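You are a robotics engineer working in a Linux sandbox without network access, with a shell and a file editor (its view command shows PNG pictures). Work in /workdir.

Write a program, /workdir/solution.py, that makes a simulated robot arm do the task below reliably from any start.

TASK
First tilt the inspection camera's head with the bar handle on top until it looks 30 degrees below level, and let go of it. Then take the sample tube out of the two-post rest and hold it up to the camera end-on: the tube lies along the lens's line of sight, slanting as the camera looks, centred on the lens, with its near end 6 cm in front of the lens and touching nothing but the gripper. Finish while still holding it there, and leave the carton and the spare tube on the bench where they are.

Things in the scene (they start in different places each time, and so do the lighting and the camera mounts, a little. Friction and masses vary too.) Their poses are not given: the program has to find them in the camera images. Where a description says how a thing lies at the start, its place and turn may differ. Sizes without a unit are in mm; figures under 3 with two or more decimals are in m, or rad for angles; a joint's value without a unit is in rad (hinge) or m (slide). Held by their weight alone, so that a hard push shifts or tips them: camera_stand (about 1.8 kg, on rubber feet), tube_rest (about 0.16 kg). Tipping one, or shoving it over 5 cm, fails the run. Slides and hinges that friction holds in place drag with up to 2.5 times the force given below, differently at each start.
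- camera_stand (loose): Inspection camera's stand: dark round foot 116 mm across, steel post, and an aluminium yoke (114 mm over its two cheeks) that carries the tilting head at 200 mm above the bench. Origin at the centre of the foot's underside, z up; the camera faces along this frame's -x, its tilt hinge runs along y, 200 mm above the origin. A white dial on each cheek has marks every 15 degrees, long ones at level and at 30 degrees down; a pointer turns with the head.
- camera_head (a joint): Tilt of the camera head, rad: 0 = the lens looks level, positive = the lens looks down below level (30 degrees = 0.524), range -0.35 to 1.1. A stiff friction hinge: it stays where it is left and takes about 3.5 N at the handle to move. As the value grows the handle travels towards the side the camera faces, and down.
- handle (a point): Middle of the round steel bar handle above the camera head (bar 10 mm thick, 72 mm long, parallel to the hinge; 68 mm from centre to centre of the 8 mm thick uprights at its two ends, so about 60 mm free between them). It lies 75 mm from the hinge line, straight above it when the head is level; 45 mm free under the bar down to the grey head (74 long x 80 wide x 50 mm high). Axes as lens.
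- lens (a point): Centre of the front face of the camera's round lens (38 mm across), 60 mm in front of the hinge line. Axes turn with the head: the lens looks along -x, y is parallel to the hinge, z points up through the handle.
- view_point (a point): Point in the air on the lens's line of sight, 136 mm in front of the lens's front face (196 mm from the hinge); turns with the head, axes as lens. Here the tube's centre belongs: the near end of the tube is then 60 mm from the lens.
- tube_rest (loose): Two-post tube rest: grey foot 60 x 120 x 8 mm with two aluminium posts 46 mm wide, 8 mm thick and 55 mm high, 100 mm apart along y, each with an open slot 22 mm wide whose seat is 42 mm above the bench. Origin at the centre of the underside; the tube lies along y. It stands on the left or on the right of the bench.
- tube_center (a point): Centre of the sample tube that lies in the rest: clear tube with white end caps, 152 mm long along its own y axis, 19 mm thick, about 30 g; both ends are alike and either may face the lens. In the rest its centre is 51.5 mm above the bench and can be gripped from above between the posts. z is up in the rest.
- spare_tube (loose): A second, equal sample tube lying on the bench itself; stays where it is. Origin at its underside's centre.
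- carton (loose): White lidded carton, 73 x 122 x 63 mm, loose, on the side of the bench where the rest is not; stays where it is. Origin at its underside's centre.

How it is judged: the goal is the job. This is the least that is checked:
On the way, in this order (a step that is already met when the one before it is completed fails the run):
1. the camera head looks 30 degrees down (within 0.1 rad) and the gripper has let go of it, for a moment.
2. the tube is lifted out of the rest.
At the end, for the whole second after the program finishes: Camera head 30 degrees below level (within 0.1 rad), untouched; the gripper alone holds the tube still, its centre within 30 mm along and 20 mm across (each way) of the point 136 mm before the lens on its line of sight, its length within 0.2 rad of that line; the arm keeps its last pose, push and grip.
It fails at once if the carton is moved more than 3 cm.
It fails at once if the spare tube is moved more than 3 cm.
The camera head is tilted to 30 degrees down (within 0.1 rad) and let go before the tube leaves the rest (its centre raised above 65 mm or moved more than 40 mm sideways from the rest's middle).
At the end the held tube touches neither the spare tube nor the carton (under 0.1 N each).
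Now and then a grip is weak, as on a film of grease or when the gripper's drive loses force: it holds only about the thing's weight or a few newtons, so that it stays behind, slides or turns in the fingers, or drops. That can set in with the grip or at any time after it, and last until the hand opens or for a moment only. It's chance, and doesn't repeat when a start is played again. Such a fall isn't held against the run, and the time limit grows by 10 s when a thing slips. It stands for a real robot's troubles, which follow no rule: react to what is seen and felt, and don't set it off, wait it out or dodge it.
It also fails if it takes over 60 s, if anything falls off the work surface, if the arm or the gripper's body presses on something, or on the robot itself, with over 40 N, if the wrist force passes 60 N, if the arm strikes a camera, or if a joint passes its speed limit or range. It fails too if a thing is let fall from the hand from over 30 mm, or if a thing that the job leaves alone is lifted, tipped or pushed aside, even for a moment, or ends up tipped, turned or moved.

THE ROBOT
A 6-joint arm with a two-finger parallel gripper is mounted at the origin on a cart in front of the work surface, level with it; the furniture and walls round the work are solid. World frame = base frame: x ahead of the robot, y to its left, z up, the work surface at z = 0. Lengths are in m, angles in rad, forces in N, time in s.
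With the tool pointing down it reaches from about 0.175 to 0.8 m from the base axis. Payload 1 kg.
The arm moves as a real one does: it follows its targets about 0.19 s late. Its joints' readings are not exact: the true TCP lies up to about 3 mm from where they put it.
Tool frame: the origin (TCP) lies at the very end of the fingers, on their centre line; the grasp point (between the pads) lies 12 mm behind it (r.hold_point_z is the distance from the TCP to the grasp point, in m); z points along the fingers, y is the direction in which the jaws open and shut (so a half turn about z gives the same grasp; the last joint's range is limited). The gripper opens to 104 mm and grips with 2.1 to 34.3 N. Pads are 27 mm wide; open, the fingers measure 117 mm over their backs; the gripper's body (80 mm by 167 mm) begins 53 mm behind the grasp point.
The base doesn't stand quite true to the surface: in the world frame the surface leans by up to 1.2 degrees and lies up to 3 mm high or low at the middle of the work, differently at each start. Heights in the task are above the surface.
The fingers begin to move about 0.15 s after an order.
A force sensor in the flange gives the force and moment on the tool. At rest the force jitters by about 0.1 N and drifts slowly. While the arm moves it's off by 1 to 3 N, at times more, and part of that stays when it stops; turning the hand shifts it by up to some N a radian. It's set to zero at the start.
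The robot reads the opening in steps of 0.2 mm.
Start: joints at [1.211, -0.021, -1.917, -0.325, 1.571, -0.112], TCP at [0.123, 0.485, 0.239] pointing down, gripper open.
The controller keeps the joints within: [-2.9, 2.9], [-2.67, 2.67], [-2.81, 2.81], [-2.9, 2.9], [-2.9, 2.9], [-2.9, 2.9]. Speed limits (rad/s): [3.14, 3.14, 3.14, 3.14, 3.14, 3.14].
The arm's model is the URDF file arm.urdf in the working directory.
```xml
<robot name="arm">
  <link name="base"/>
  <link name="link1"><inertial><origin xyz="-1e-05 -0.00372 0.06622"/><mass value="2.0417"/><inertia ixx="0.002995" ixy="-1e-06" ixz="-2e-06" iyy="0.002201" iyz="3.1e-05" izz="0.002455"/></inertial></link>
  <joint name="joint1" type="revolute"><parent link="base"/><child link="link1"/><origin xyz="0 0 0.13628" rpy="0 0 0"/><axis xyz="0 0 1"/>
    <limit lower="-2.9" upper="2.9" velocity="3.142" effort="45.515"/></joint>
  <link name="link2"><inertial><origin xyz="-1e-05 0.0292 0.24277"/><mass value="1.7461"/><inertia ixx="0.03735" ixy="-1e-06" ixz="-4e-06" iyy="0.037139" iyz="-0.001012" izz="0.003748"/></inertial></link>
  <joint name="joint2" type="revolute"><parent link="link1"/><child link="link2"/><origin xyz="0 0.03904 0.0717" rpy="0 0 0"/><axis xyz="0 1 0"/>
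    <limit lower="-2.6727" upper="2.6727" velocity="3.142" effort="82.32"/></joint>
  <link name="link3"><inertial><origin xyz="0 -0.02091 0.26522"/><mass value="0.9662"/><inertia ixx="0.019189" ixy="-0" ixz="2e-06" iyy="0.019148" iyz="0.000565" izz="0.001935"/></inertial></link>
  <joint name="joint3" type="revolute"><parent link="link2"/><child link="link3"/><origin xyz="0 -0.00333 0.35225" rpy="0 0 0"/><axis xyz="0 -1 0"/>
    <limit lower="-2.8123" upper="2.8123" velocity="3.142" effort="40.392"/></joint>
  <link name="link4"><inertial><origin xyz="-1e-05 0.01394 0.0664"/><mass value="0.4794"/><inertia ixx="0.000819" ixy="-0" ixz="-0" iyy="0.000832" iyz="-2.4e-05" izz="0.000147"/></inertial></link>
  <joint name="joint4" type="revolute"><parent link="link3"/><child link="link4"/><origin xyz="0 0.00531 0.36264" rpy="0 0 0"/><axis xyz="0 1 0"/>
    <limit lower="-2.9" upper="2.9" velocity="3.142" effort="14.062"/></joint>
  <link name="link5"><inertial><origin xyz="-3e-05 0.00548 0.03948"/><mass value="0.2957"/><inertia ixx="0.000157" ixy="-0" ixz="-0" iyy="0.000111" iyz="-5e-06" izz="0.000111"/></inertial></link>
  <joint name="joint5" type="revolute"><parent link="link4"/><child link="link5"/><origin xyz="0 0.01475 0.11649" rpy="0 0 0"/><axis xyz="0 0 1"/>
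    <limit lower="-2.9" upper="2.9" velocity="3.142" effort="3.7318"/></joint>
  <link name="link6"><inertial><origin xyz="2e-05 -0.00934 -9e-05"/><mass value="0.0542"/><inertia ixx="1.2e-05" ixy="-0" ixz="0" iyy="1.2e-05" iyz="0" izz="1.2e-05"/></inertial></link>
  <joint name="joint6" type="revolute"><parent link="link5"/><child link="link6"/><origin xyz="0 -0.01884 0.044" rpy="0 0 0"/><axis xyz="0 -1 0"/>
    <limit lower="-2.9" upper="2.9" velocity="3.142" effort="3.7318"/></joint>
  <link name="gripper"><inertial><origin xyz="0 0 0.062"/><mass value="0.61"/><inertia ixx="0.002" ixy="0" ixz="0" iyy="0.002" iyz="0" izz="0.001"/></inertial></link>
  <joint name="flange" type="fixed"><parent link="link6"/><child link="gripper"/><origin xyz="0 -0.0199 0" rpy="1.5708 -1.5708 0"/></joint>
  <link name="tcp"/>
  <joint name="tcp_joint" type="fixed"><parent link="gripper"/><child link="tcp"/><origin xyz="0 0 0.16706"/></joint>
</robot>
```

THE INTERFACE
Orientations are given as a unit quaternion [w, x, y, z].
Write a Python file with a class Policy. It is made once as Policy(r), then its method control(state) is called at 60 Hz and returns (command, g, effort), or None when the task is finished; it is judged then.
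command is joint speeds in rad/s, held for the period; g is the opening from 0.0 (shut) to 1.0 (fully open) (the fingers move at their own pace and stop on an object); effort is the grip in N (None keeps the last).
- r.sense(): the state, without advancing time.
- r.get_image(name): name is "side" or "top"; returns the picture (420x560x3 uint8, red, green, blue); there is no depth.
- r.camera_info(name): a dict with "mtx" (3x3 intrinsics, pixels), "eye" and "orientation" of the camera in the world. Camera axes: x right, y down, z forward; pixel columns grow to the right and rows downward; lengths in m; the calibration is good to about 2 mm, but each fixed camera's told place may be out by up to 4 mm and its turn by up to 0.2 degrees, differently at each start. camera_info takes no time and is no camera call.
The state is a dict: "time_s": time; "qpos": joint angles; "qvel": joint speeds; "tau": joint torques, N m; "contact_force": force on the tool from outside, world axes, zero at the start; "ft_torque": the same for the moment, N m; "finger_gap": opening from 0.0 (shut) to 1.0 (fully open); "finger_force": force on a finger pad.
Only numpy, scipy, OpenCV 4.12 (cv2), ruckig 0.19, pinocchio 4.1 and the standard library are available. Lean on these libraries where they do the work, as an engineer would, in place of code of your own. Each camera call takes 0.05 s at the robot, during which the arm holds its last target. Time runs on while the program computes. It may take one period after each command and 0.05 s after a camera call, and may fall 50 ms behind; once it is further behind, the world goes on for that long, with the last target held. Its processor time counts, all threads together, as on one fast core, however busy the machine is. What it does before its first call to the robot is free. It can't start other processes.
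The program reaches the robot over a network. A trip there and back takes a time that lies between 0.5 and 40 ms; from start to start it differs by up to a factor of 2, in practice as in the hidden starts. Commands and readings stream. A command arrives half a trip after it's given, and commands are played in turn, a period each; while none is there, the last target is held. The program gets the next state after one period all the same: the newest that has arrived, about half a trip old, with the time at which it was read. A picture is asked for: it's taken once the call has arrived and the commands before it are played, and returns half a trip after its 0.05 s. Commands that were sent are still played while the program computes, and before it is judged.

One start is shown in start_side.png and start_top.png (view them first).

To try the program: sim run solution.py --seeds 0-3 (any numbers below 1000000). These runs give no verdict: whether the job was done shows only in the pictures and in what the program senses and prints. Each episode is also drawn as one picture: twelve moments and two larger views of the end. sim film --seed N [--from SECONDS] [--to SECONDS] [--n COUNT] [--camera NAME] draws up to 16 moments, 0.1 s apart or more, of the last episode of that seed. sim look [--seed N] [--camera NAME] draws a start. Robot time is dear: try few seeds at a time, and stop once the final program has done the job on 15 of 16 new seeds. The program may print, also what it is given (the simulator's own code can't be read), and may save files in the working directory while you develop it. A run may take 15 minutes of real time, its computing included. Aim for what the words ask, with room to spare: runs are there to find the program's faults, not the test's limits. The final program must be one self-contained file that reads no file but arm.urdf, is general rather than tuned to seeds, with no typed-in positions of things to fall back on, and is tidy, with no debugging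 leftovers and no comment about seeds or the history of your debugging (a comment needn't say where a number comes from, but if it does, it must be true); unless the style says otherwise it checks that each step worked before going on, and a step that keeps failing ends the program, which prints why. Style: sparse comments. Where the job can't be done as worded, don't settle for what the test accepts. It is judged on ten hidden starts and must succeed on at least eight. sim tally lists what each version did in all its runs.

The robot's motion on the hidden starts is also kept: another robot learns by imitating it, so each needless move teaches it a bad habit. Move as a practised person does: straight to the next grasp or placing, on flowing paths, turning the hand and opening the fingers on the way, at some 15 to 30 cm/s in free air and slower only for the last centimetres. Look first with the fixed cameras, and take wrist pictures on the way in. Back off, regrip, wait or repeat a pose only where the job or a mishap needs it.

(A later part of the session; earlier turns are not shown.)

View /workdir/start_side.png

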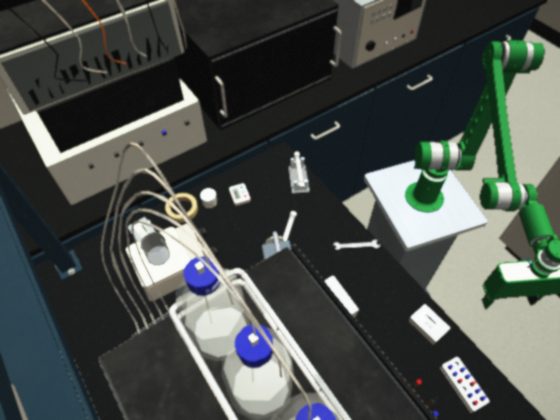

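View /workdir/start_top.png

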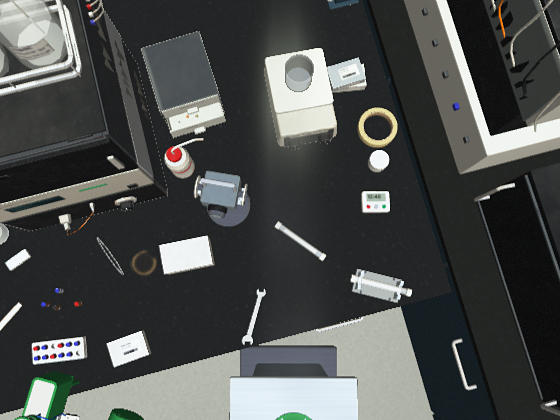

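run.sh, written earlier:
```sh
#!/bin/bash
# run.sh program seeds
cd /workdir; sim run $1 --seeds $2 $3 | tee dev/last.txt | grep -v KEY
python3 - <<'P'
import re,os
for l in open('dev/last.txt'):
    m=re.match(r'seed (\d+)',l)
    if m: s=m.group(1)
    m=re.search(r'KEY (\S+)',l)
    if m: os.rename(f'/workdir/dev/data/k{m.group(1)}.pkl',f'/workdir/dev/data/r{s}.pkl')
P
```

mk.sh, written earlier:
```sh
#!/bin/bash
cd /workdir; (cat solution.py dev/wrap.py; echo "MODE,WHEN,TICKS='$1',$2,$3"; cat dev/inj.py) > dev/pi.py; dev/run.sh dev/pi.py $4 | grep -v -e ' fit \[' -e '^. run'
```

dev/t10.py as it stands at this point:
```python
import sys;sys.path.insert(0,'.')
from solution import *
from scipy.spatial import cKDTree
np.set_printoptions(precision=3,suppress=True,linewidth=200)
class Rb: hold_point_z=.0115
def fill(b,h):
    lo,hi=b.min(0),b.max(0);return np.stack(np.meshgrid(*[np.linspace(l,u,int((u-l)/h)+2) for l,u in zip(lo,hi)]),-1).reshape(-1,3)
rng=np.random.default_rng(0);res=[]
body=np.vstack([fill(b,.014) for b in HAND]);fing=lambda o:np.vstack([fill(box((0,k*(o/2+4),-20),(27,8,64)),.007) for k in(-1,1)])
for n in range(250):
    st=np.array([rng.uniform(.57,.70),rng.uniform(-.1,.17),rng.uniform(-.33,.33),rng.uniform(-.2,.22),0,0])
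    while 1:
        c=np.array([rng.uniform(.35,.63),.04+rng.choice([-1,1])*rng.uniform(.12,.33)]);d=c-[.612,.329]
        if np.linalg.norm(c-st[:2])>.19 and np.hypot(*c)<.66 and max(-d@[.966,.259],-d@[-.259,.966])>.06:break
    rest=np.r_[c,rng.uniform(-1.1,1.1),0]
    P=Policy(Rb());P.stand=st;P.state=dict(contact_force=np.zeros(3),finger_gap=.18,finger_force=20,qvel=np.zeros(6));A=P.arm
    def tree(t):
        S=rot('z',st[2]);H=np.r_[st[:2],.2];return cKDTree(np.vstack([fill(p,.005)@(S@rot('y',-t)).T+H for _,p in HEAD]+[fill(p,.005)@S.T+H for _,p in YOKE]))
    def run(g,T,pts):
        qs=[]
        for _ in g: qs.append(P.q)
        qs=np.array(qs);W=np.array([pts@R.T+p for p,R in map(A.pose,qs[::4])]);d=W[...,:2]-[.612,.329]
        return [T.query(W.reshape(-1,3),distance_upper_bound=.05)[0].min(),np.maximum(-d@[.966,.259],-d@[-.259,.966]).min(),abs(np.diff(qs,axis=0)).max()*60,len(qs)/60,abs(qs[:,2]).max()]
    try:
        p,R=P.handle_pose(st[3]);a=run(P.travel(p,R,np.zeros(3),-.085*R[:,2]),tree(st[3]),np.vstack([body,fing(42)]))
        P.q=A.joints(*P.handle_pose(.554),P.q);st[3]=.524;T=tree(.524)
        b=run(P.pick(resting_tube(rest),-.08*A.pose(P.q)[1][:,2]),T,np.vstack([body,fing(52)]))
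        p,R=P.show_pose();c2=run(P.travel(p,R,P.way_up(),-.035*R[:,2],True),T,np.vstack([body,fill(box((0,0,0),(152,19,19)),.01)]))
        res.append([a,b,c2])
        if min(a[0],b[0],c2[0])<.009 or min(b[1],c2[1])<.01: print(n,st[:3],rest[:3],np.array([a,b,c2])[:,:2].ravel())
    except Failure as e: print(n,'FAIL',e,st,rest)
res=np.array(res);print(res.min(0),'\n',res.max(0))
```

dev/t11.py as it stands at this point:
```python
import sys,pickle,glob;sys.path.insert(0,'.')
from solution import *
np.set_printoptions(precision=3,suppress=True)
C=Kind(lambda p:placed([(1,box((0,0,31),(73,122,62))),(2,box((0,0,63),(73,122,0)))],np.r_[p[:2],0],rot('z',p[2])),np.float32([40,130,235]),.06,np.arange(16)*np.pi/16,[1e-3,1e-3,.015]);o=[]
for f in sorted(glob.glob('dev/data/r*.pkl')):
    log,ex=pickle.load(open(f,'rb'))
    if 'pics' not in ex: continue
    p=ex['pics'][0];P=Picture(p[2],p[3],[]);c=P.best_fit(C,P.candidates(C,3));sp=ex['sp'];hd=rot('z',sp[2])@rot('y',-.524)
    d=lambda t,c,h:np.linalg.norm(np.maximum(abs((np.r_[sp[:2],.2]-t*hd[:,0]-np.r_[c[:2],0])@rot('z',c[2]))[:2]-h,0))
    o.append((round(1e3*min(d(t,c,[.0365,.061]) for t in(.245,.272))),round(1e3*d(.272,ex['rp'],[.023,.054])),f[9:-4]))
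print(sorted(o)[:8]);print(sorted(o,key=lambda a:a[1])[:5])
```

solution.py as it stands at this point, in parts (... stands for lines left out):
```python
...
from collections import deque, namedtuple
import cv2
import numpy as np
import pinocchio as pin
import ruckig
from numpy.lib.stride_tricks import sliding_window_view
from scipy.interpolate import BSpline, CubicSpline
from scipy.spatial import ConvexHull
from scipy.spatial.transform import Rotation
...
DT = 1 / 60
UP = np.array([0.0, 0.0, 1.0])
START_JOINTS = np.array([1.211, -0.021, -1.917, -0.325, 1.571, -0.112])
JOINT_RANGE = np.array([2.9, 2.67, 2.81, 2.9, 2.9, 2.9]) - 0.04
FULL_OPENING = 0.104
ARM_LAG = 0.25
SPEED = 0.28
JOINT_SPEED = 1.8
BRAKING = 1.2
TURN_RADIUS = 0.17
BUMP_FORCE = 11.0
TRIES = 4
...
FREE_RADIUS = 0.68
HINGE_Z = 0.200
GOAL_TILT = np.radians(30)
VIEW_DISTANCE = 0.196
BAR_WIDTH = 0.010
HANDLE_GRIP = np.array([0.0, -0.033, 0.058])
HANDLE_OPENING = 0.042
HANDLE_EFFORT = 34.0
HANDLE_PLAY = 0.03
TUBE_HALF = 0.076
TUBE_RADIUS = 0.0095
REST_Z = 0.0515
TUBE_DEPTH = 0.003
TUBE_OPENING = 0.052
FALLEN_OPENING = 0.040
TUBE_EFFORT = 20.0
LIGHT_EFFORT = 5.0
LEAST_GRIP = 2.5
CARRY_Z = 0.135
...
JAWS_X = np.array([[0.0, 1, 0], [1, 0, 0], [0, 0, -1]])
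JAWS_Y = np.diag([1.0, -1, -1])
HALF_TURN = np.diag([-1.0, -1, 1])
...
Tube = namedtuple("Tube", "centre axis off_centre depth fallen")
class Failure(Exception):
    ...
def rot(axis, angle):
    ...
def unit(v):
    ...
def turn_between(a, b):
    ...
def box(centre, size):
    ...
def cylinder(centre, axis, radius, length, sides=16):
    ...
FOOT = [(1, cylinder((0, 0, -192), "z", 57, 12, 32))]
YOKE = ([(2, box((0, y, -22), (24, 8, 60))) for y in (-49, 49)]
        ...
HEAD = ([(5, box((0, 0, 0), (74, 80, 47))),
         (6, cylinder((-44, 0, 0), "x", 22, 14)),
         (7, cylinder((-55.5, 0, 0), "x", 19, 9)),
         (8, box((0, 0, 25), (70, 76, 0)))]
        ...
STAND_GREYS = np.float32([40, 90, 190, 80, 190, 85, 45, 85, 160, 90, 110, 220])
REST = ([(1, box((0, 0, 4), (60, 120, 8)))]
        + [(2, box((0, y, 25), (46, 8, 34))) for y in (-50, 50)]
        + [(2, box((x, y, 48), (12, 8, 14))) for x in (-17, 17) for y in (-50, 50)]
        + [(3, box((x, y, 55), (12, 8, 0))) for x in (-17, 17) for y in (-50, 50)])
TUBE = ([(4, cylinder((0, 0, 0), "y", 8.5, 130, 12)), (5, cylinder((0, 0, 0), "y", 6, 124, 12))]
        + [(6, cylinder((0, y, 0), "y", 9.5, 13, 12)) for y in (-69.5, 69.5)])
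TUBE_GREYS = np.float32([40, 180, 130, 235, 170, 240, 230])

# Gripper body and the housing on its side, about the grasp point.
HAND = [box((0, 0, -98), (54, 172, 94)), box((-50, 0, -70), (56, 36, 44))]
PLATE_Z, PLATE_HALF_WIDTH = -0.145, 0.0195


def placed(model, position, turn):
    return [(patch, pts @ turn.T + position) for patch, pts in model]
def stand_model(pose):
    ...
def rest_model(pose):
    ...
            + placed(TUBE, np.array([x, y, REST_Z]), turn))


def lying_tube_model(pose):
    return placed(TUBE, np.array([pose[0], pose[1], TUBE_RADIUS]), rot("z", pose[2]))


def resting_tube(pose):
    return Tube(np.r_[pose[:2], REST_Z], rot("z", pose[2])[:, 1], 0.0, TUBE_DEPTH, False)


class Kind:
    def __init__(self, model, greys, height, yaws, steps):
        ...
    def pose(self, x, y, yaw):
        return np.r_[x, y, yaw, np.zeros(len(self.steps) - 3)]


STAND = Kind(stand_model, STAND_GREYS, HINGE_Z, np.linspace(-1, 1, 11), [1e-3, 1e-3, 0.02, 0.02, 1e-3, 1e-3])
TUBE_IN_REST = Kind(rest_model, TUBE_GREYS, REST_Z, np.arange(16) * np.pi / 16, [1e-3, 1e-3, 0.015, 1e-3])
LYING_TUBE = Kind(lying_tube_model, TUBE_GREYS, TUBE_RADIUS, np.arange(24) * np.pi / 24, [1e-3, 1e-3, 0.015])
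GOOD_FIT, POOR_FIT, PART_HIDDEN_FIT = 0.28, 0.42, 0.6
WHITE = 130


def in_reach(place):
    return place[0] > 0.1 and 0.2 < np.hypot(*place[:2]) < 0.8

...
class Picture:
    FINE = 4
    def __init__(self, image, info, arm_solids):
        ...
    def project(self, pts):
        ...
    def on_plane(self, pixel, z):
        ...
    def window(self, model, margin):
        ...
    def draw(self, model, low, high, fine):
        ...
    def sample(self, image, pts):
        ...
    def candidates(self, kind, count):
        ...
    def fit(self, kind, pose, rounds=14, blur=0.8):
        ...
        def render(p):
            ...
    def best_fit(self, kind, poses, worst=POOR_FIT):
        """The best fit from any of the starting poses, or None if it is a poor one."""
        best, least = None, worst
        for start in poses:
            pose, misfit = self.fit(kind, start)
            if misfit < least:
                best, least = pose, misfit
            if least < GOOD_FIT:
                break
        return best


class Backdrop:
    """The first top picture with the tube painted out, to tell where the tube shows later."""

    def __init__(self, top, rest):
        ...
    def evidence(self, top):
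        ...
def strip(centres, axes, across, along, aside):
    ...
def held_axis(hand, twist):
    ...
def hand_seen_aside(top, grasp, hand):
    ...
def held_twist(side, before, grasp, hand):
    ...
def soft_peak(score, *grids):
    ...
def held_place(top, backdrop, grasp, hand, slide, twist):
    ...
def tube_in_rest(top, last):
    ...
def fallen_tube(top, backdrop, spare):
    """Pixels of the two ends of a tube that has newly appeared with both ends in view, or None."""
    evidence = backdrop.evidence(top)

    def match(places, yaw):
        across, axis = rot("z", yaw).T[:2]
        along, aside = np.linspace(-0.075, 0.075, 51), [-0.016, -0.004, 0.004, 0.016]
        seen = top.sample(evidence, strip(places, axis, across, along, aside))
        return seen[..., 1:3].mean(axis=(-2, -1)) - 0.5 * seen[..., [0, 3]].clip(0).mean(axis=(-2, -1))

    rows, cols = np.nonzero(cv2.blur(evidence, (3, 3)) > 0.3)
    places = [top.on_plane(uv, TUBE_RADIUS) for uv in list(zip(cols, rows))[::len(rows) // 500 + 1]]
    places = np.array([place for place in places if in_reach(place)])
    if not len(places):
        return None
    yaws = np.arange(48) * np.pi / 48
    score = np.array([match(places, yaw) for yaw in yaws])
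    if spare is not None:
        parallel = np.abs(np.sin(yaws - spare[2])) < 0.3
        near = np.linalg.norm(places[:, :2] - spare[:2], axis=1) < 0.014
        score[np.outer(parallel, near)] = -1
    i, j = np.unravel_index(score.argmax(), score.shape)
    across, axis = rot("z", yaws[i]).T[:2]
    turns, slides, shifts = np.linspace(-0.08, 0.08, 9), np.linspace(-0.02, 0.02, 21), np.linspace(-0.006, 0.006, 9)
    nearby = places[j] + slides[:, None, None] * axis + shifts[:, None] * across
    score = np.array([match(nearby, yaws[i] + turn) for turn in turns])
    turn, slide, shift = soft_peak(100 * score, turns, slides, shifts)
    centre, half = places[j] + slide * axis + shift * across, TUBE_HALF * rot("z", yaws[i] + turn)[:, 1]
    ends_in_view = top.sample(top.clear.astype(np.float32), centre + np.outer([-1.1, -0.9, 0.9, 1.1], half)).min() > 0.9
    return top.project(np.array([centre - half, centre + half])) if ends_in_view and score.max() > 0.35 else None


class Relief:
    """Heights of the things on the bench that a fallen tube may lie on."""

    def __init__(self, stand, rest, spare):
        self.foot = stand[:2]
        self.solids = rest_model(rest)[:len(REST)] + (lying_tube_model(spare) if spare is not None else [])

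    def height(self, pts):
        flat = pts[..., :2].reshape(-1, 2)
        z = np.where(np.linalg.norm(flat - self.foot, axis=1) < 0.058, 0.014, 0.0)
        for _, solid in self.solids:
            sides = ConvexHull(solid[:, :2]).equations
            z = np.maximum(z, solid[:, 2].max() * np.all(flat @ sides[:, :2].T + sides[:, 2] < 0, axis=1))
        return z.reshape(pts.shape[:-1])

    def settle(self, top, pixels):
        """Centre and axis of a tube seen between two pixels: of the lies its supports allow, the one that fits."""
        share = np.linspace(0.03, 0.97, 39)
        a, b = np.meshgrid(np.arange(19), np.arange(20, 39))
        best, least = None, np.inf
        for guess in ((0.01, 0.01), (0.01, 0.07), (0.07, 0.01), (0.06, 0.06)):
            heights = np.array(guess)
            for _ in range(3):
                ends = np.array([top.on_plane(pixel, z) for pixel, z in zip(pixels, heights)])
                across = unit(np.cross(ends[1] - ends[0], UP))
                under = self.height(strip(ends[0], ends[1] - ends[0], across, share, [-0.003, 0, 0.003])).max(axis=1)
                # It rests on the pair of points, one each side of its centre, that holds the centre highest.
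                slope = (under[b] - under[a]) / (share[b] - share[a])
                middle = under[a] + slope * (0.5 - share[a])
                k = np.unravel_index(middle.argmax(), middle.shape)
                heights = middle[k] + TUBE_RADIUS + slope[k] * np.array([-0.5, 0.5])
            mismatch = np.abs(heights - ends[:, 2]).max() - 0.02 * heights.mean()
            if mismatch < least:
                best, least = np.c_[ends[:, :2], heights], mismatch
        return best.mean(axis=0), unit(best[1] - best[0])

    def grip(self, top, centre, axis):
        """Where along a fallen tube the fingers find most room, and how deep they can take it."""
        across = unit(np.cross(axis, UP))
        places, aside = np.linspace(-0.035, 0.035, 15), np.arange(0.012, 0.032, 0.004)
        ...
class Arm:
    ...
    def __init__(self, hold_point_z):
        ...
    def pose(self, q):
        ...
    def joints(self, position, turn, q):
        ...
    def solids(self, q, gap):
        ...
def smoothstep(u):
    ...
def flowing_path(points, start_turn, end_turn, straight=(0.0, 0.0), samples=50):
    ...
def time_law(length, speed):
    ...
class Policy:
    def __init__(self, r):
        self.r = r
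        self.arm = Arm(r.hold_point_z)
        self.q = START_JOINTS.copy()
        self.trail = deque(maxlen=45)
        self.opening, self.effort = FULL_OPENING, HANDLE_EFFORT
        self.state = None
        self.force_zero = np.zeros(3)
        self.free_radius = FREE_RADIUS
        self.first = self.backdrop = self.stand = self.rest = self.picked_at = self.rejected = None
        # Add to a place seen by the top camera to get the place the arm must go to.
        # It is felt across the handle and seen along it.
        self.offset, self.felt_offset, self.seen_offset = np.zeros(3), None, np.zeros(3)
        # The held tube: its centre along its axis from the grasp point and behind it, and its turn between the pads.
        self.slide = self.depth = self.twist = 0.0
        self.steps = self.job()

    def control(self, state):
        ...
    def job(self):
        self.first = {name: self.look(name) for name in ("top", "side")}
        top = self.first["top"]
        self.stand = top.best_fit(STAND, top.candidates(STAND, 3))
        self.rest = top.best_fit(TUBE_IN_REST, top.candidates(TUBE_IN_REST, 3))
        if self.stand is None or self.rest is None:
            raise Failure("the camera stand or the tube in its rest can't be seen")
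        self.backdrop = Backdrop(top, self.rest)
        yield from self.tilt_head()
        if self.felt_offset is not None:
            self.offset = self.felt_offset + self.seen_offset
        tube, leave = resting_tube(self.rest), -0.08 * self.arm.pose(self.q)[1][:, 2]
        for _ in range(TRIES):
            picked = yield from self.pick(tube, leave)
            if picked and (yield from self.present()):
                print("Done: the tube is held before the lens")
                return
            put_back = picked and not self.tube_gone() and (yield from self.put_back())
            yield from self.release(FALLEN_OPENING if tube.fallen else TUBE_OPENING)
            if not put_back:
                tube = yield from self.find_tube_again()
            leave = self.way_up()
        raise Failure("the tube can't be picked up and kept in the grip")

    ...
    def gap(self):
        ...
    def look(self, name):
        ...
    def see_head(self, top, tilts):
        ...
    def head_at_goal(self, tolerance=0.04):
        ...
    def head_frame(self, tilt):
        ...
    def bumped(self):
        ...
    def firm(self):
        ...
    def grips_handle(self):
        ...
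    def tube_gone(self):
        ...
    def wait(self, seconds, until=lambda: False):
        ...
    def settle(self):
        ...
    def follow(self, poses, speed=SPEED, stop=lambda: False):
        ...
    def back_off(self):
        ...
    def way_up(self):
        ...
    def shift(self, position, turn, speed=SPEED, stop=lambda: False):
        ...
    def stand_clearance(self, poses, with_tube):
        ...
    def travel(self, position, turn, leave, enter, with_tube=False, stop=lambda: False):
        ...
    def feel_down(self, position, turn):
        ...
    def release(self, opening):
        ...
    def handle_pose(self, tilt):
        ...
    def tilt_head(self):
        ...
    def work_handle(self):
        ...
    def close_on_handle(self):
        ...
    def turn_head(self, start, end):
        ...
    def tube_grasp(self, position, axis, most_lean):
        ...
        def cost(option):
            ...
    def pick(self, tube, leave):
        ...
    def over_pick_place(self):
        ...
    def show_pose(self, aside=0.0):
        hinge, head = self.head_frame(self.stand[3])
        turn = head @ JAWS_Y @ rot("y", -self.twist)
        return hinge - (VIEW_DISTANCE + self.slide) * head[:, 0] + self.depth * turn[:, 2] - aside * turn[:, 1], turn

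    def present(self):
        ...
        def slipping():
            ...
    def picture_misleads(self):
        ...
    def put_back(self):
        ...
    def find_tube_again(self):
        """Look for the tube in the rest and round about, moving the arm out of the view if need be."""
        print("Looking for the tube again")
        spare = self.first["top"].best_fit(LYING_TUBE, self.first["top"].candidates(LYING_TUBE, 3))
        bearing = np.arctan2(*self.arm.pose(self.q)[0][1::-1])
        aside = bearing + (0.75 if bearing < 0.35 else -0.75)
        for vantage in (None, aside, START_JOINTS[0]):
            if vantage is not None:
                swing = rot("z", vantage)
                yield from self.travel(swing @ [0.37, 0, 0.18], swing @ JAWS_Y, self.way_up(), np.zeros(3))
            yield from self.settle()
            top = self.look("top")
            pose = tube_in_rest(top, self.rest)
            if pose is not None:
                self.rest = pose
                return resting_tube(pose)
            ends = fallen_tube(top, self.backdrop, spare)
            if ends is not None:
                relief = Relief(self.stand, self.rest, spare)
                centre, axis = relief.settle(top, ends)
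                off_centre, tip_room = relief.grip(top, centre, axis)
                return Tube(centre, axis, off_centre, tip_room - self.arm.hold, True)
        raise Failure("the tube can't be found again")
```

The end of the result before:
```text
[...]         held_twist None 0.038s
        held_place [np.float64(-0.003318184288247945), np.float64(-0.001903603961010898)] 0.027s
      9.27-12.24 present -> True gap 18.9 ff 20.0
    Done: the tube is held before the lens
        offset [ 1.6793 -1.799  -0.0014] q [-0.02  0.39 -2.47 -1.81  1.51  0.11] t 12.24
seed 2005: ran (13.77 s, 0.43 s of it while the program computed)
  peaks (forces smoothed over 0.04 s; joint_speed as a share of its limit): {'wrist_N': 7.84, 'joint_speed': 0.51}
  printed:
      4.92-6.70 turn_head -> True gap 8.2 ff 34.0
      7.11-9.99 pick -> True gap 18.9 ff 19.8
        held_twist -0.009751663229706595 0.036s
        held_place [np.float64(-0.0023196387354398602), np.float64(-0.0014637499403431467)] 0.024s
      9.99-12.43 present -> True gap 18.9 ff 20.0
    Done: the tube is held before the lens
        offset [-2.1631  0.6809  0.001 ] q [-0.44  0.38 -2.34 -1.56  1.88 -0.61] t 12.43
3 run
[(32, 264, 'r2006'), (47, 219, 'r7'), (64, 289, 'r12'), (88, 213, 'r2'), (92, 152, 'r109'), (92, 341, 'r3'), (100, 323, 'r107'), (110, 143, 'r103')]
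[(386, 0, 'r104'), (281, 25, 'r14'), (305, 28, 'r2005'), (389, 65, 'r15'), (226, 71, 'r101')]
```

```bash
cd /workdir; python3 - <<'E'
s=open('solution.py').read()
def rep(a,b):
    global s
    assert s.count(a)==1,(a,s.count(a)); s=s.replace(a,b)
rep('''# Gripper body and''','''BOX = [(1, box((0, 0, 31), (73, 122, 62))), (2, box((0, 0, 63), (73, 122, 0)))]
BOX_GREYS = np.float32([40, 130, 235])

# Gripper body and''')
rep('''def resting_tube(''','''def carton_model(pose):
    return placed(BOX, np.array([pose[0], pose[1], 0]), rot("z", pose[2]))


def resting_tube(''')
rep('''GOOD_FIT, POOR''','''CARTON = Kind(carton_model, BOX_GREYS, 0.06, np.arange(12) * np.pi / 12, [1e-3, 1e-3, 0.015])
GOOD_FIT, POOR''')
rep('''        return best


class Backdrop''','''        return best

    def find(self, kind):
        return self.best_fit(kind, self.candidates(kind, 3))


class Backdrop''')
rep('''        self.stand = top.best_fit(STAND, top.candidates(STAND, 3))
        self.rest = top.best_fit(TUBE_IN_REST, top.candidates(TUBE_IN_REST, 3))
''','''        self.stand, self.rest, self.carton = top.find(STAND), top.find(TUBE_IN_REST), top.find(CARTON)
''')
rep('''self.first["top"].best_fit(LYING_TUBE, self.first["top"].candidates(LYING_TUBE, 3))''','''self.first["top"].find(LYING_TUBE)''')
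rep("self.first = self.backdrop = self.stand = self.rest = self.picked_at = self.rejected = None","self.first = self.backdrop = self.stand = self.rest = self.carton = None\n        self.picked_at = self.rejected = None")
rep('''    """Heights of the things on the bench that a fallen tube may lie on."""

    def __init__(self, stand, rest, spare):
        self.foot = stand[:2]
        self.solids = rest_model(rest)[:len(REST)] + (lying_tube_model(spare) if spare is not None else [])
''','''    """Heights of the things on the bench."""

    def __init__(self, stand, rest, carton, spare=None):
        self.foot = stand[:2]
        model = rest_model(rest)[:len(REST)]
        model += carton_model(carton) if carton is not None else []
        model += lying_tube_model(spare) if spare is not None else []
        self.prisms = [(ConvexHull(solid[:, :2]).equations, solid[:, 2].max()) for _, solid in model]
''')
rep('''        for _, solid in self.solids:
            sides = ConvexHull(solid[:, :2]).equations
            z = np.maximum(z, solid[:, 2].max() * np.all(''','''        for sides, height in self.prisms:
            z = np.maximum(z, height * np.all(''')
rep("Relief(self.stand, self.rest, spare)","Relief(self.stand, self.rest, self.carton, spare)")
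rep('''        hinge, head = self.head_frame(self.stand[3])
        turn = head @ JAWS_Y @ rot("y", -self.twist)
        return hinge - (VIEW_DISTANCE + self.slide) * head[:, 0] + self.depth * turn[:, 2] - aside * turn[:, 1], turn
''','''        """The hand's pose for the tube on the line of sight, raised just enough if its low end would touch."""
        hinge, head = self.head_frame(self.stand[3])
        centre = hinge - VIEW_DISTANCE * head[:, 0]
        underside = strip(centre - self.offset - TUBE_RADIUS * head[:, 2], -head[:, 0], head[:, 1],
                          np.linspace(0.04, TUBE_HALF + 0.006, 15), np.linspace(-0.018, 0.018, 7))
        ground = Relief(self.stand, self.rest, self.carton).height(underside)
        rise = max((ground + 0.003 - underside[..., 2]).max(), 0)
        centre = centre + rise * head @ [0.8, 0, 0.7]
        turn = head @ JAWS_Y @ rot("y", -self.twist)
        return centre - self.slide * head[:, 0] + self.depth * turn[:, 2] - aside * turn[:, 1], turn
''')
open('solution.py','w').write(s)
t=open('dev/t10.py').read().replace("P.stand=st;","P.stand=st;P.rest=rest;");open('dev/t10.py','w').write(t)
E
cat > dev/t12.py <<'E'
import sys,pickle,glob,time;sys.path.insert(0,'.')
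from solution import *
np.set_printoptions(precision=3,suppress=True)
class Rb: hold_point_z=.0115
for f in sorted(glob.glob('dev/data/r*.pkl')):
    log,ex=pickle.load(open(f,'rb'))
    if 'pics' not in ex: continue
    p=ex['pics'][0];P=Picture(p[2],p[3],[]);t=time.process_time();c=P.find(CARTON);t=time.process_time()-t
    Q=Policy(Rb());Q.stand,Q.rest,Q.carton=ex['sp'],ex['rp'],c;h,hd=Q.head_frame(Q.stand[3])
    print(f[9:-4],c,round(P.fit(CARTON,c)[1],2),round(t,2),1e3*hd.T@(Q.show_pose()[0]-h+.196*hd[:,0]))
Q.carton=np.r_[(h-.272*hd[:,0])[:2],0];print(1e3*hd.T@(Q.show_pose()[0]-h+.196*hd[:,0]))
E
OMP_NUM_THREADS=1 python3 dev/t12.py; cat solution.py dev/wrap.py > dev/p.py;  dev/run.sh dev/p.py 104 | grep -v -e drawn -e close_on -e ' fit '; dev/mk.sh tube 1.6 12 2006 | grep -v -e close_on -e turn_head -e drawn; dev/mk.sh handle 0.6 0 3 | grep -v drawn
```

```text
r0 [ 0.503 -0.244  0.464] 0.07 0.03 [ 0.  0. -0.]
r1 [0.464 0.329 3.022] 0.07 0.03 [-0.  0.  0.]
r10 [ 0.477 -0.197  0.187] 0.07 0.02 [ 0. -0. -0.]
r100 [ 0.442  0.303 -0.05 ] 0.09 0.02 [-0.  0.  0.]
r101 [0.489 0.266 3.056] 0.09 0.03 [-0.  0.  0.]
r102 [0.435 0.283 0.246] 0.08 0.03 [ 0.  0. -0.]
r103 [0.429 0.233 0.013] 0.08 0.02 [-0.  0.  0.]
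r104 [ 0.462 -0.274  0.157] 0.09 0.03 [ 1.794 -0.     1.57 ]
r105 [ 0.424 -0.256  2.757] 0.06 0.03 [-0.  0.  0.]
r106 [0.459 0.291 0.371] 0.08 0.03 [0. 0. 0.]
r107 [ 0.47  -0.254  2.892] 0.06 0.02 [ 0.  0. -0.]
r108 [ 0.464 -0.24   2.817] 0.07 0.02 [ 0. -0. -0.]
r109 [0.399 0.225 0.105] 0.09 0.03 [ 0.  0. -0.]
r11 [ 0.426 -0.224  0.262] 0.06 0.02 [-0. -0.  0.]
r110 [ 0.434 -0.251  2.497] 0.07 0.03 [ 0.  0. -0.]
r111 [0.449 0.316 2.589] 0.09 0.02 [-0. -0.  0.]
r12 [0.386 0.252 2.477] 0.09 0.03 [ 0. -0. -0.]
r13 [ 0.506 -0.254  2.639] 0.07 0.03 [ 0.  0. -0.]
r14 [0.43  0.297 0.152] 0.07 0.03 [-0.  0.  0.]
r15 [ 0.498 -0.228  0.066] 0.09 0.02 [ 0.  0. -0.]
r2 [0.484 0.223 2.78 ] 0.07 0.02 [ 0.  0. -0.]
r2001 [ 0.472 -0.205  2.824] 0.07 0.03 [0. 0. 0.]
r2005 [0.448 0.246 0.041] 0.09 0.02 [-0.  0.  0.]
r2006 [0.501 0.209 0.38 ] 0.08 0.03 [-0.  0.  0.]
r2010 [ 0.41  -0.22  -0.037] 0.09 0.02 [-0. -0.  0.]
r3 [ 0.441 -0.219  2.957] 0.08 0.02 [-0.  0.  0.]
r4 [ 0.442 -0.187 -0.039] 0.08 0.02 [0. 0. 0.]
r5 [ 0.488 -0.2   -0.088] 0.08 0.02 [ 0. -0. -0.]
r6 [0.453 0.315 2.536] 0.06 0.03 [ 0.  0. -0.]
r7 [0.464 0.219 2.555] 0.08 0.03 [ 0. -0. -0.]
r8 [ 0.426 -0.272  2.69 ] 0.06 0.02 [ 0. -0. -0.]
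r9 [0.465 0.335 2.791] 0.06 0.02 [ 0. -0. -0.]
[ 9.137 -0.     7.995]
seed 104: ran (13.21 s, 0.41 s of it while the program computed)
  peaks (forces smoothed over 0.04 s; joint_speed as a share of its limit): {'wrist_N': 4.4, 'joint_speed': 0.49}
  printed:
      4.43-6.10 turn_head -> True gap 8.2 ff 34.0
      6.48-9.22 pick -> True gap 18.7 ff 20.0
        held_twist None 0.038s
        held_place [np.float64(-0.00236373582851809), np.float64(0.00034040672841551716)] 0.020s
      9.22-11.88 present -> True gap 18.7 ff 20.0
    Done: the tube is held before the lens
        offset [ 2.7735 -0.4628  0.0002] q [ 0.29  0.47 -2.19 -1.55  1.32  0.46] t 11.88
1 run
seed 2006: ran (23.72 s, 1.26 s of it while the program computed)
  peaks (forces smoothed over 0.04 s; joint_speed as a share of its limit): {'wrist_N': 8.84, 'joint_speed': 0.58}
  printed:
      6.38-9.53 pick -> True gap 18.9 ff 19.2
      9.53-11.84 present -> False gap 0.4 ff 0.0
    Looking for the tube again
        tube_in_rest None 0.223s
        fallen_tube None 0.152s
        tube_in_rest None 0.132s
        fallen_tube [[291.3296 228.1749]
     [270.1617 283.3792]] 0.328s
      12.07-15.11 find_tube_again -> Tube(centre=array([0.4524, 0.017 , 0.0232]), axis=array([-0.9048,  0.38  , -0.1923]), off_centre=np.float64(0.009999999999999995), depth=np.float64(0.0022957690179084486), fallen=True) gap 52.0 ff 0.0
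      18.15-19.57 feel_down -> None gap 40.0 ff 0.0
      15.11-20.02 pick -> True gap 18.7 ff 20.0
        held_twist None 0.068s
        held_place [np.float64(0.0078732774658533), np.float64(-0.001973621326776599)] 0.028s
      20.02-22.38 present -> True gap 18.7 ff 20.0
    Done: the tube is held before the lens
        offset [-5.8142  1.8617 -0.0021] q [ 0.24  0.43 -2.36 -1.73  1.42  0.27] t 22.38
seed 3: ran (20.59 s, 0.43 s of it while the program computed)
  peaks (forces smoothed over 0.04 s; joint_speed as a share of its limit): {'wrist_N': 8.54, 'joint_speed': 0.37}
  printed:
      3.98-4.70 close_on_handle -> True gap 8.2 ff 32.8
      4.70-5.97 turn_head -> False gap 17.9 ff 2.1
    The grip on the handle gave way; gripping again
    The hand bumped into something and backs off
      6.23-7.45 back_off -> None gap 42.1 ff 0.0
      7.70-8.42 close_on_handle -> True gap 8.2 ff 33.4
      8.42-10.03 turn_head -> True gap 8.0 ff 34.0
      10.44-13.91 pick -> True gap 18.9 ff 20.3
      13.91-14.28 present -> False gap 18.9 ff 0.7
    The tube is not held properly; putting it down to grip it anew
      14.28-15.06 put_back -> True gap 18.9 ff 5.0
      15.29-15.89 pick -> True gap 18.9 ff 20.5
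        held_twist -0.0029785984430078932 0.035s
        held_place [np.float64(-0.0004550494561048271), np.float64(0.0011471167726693743)] 0.024s
      15.89-19.25 present -> True gap 18.9 ff 19.9
    Done: the tube is held before the lens
        offset [-0.24    5.3214  0.0073] q [-0.3   0.39 -2.44 -1.77  1.75 -0.31] t 19.25
```

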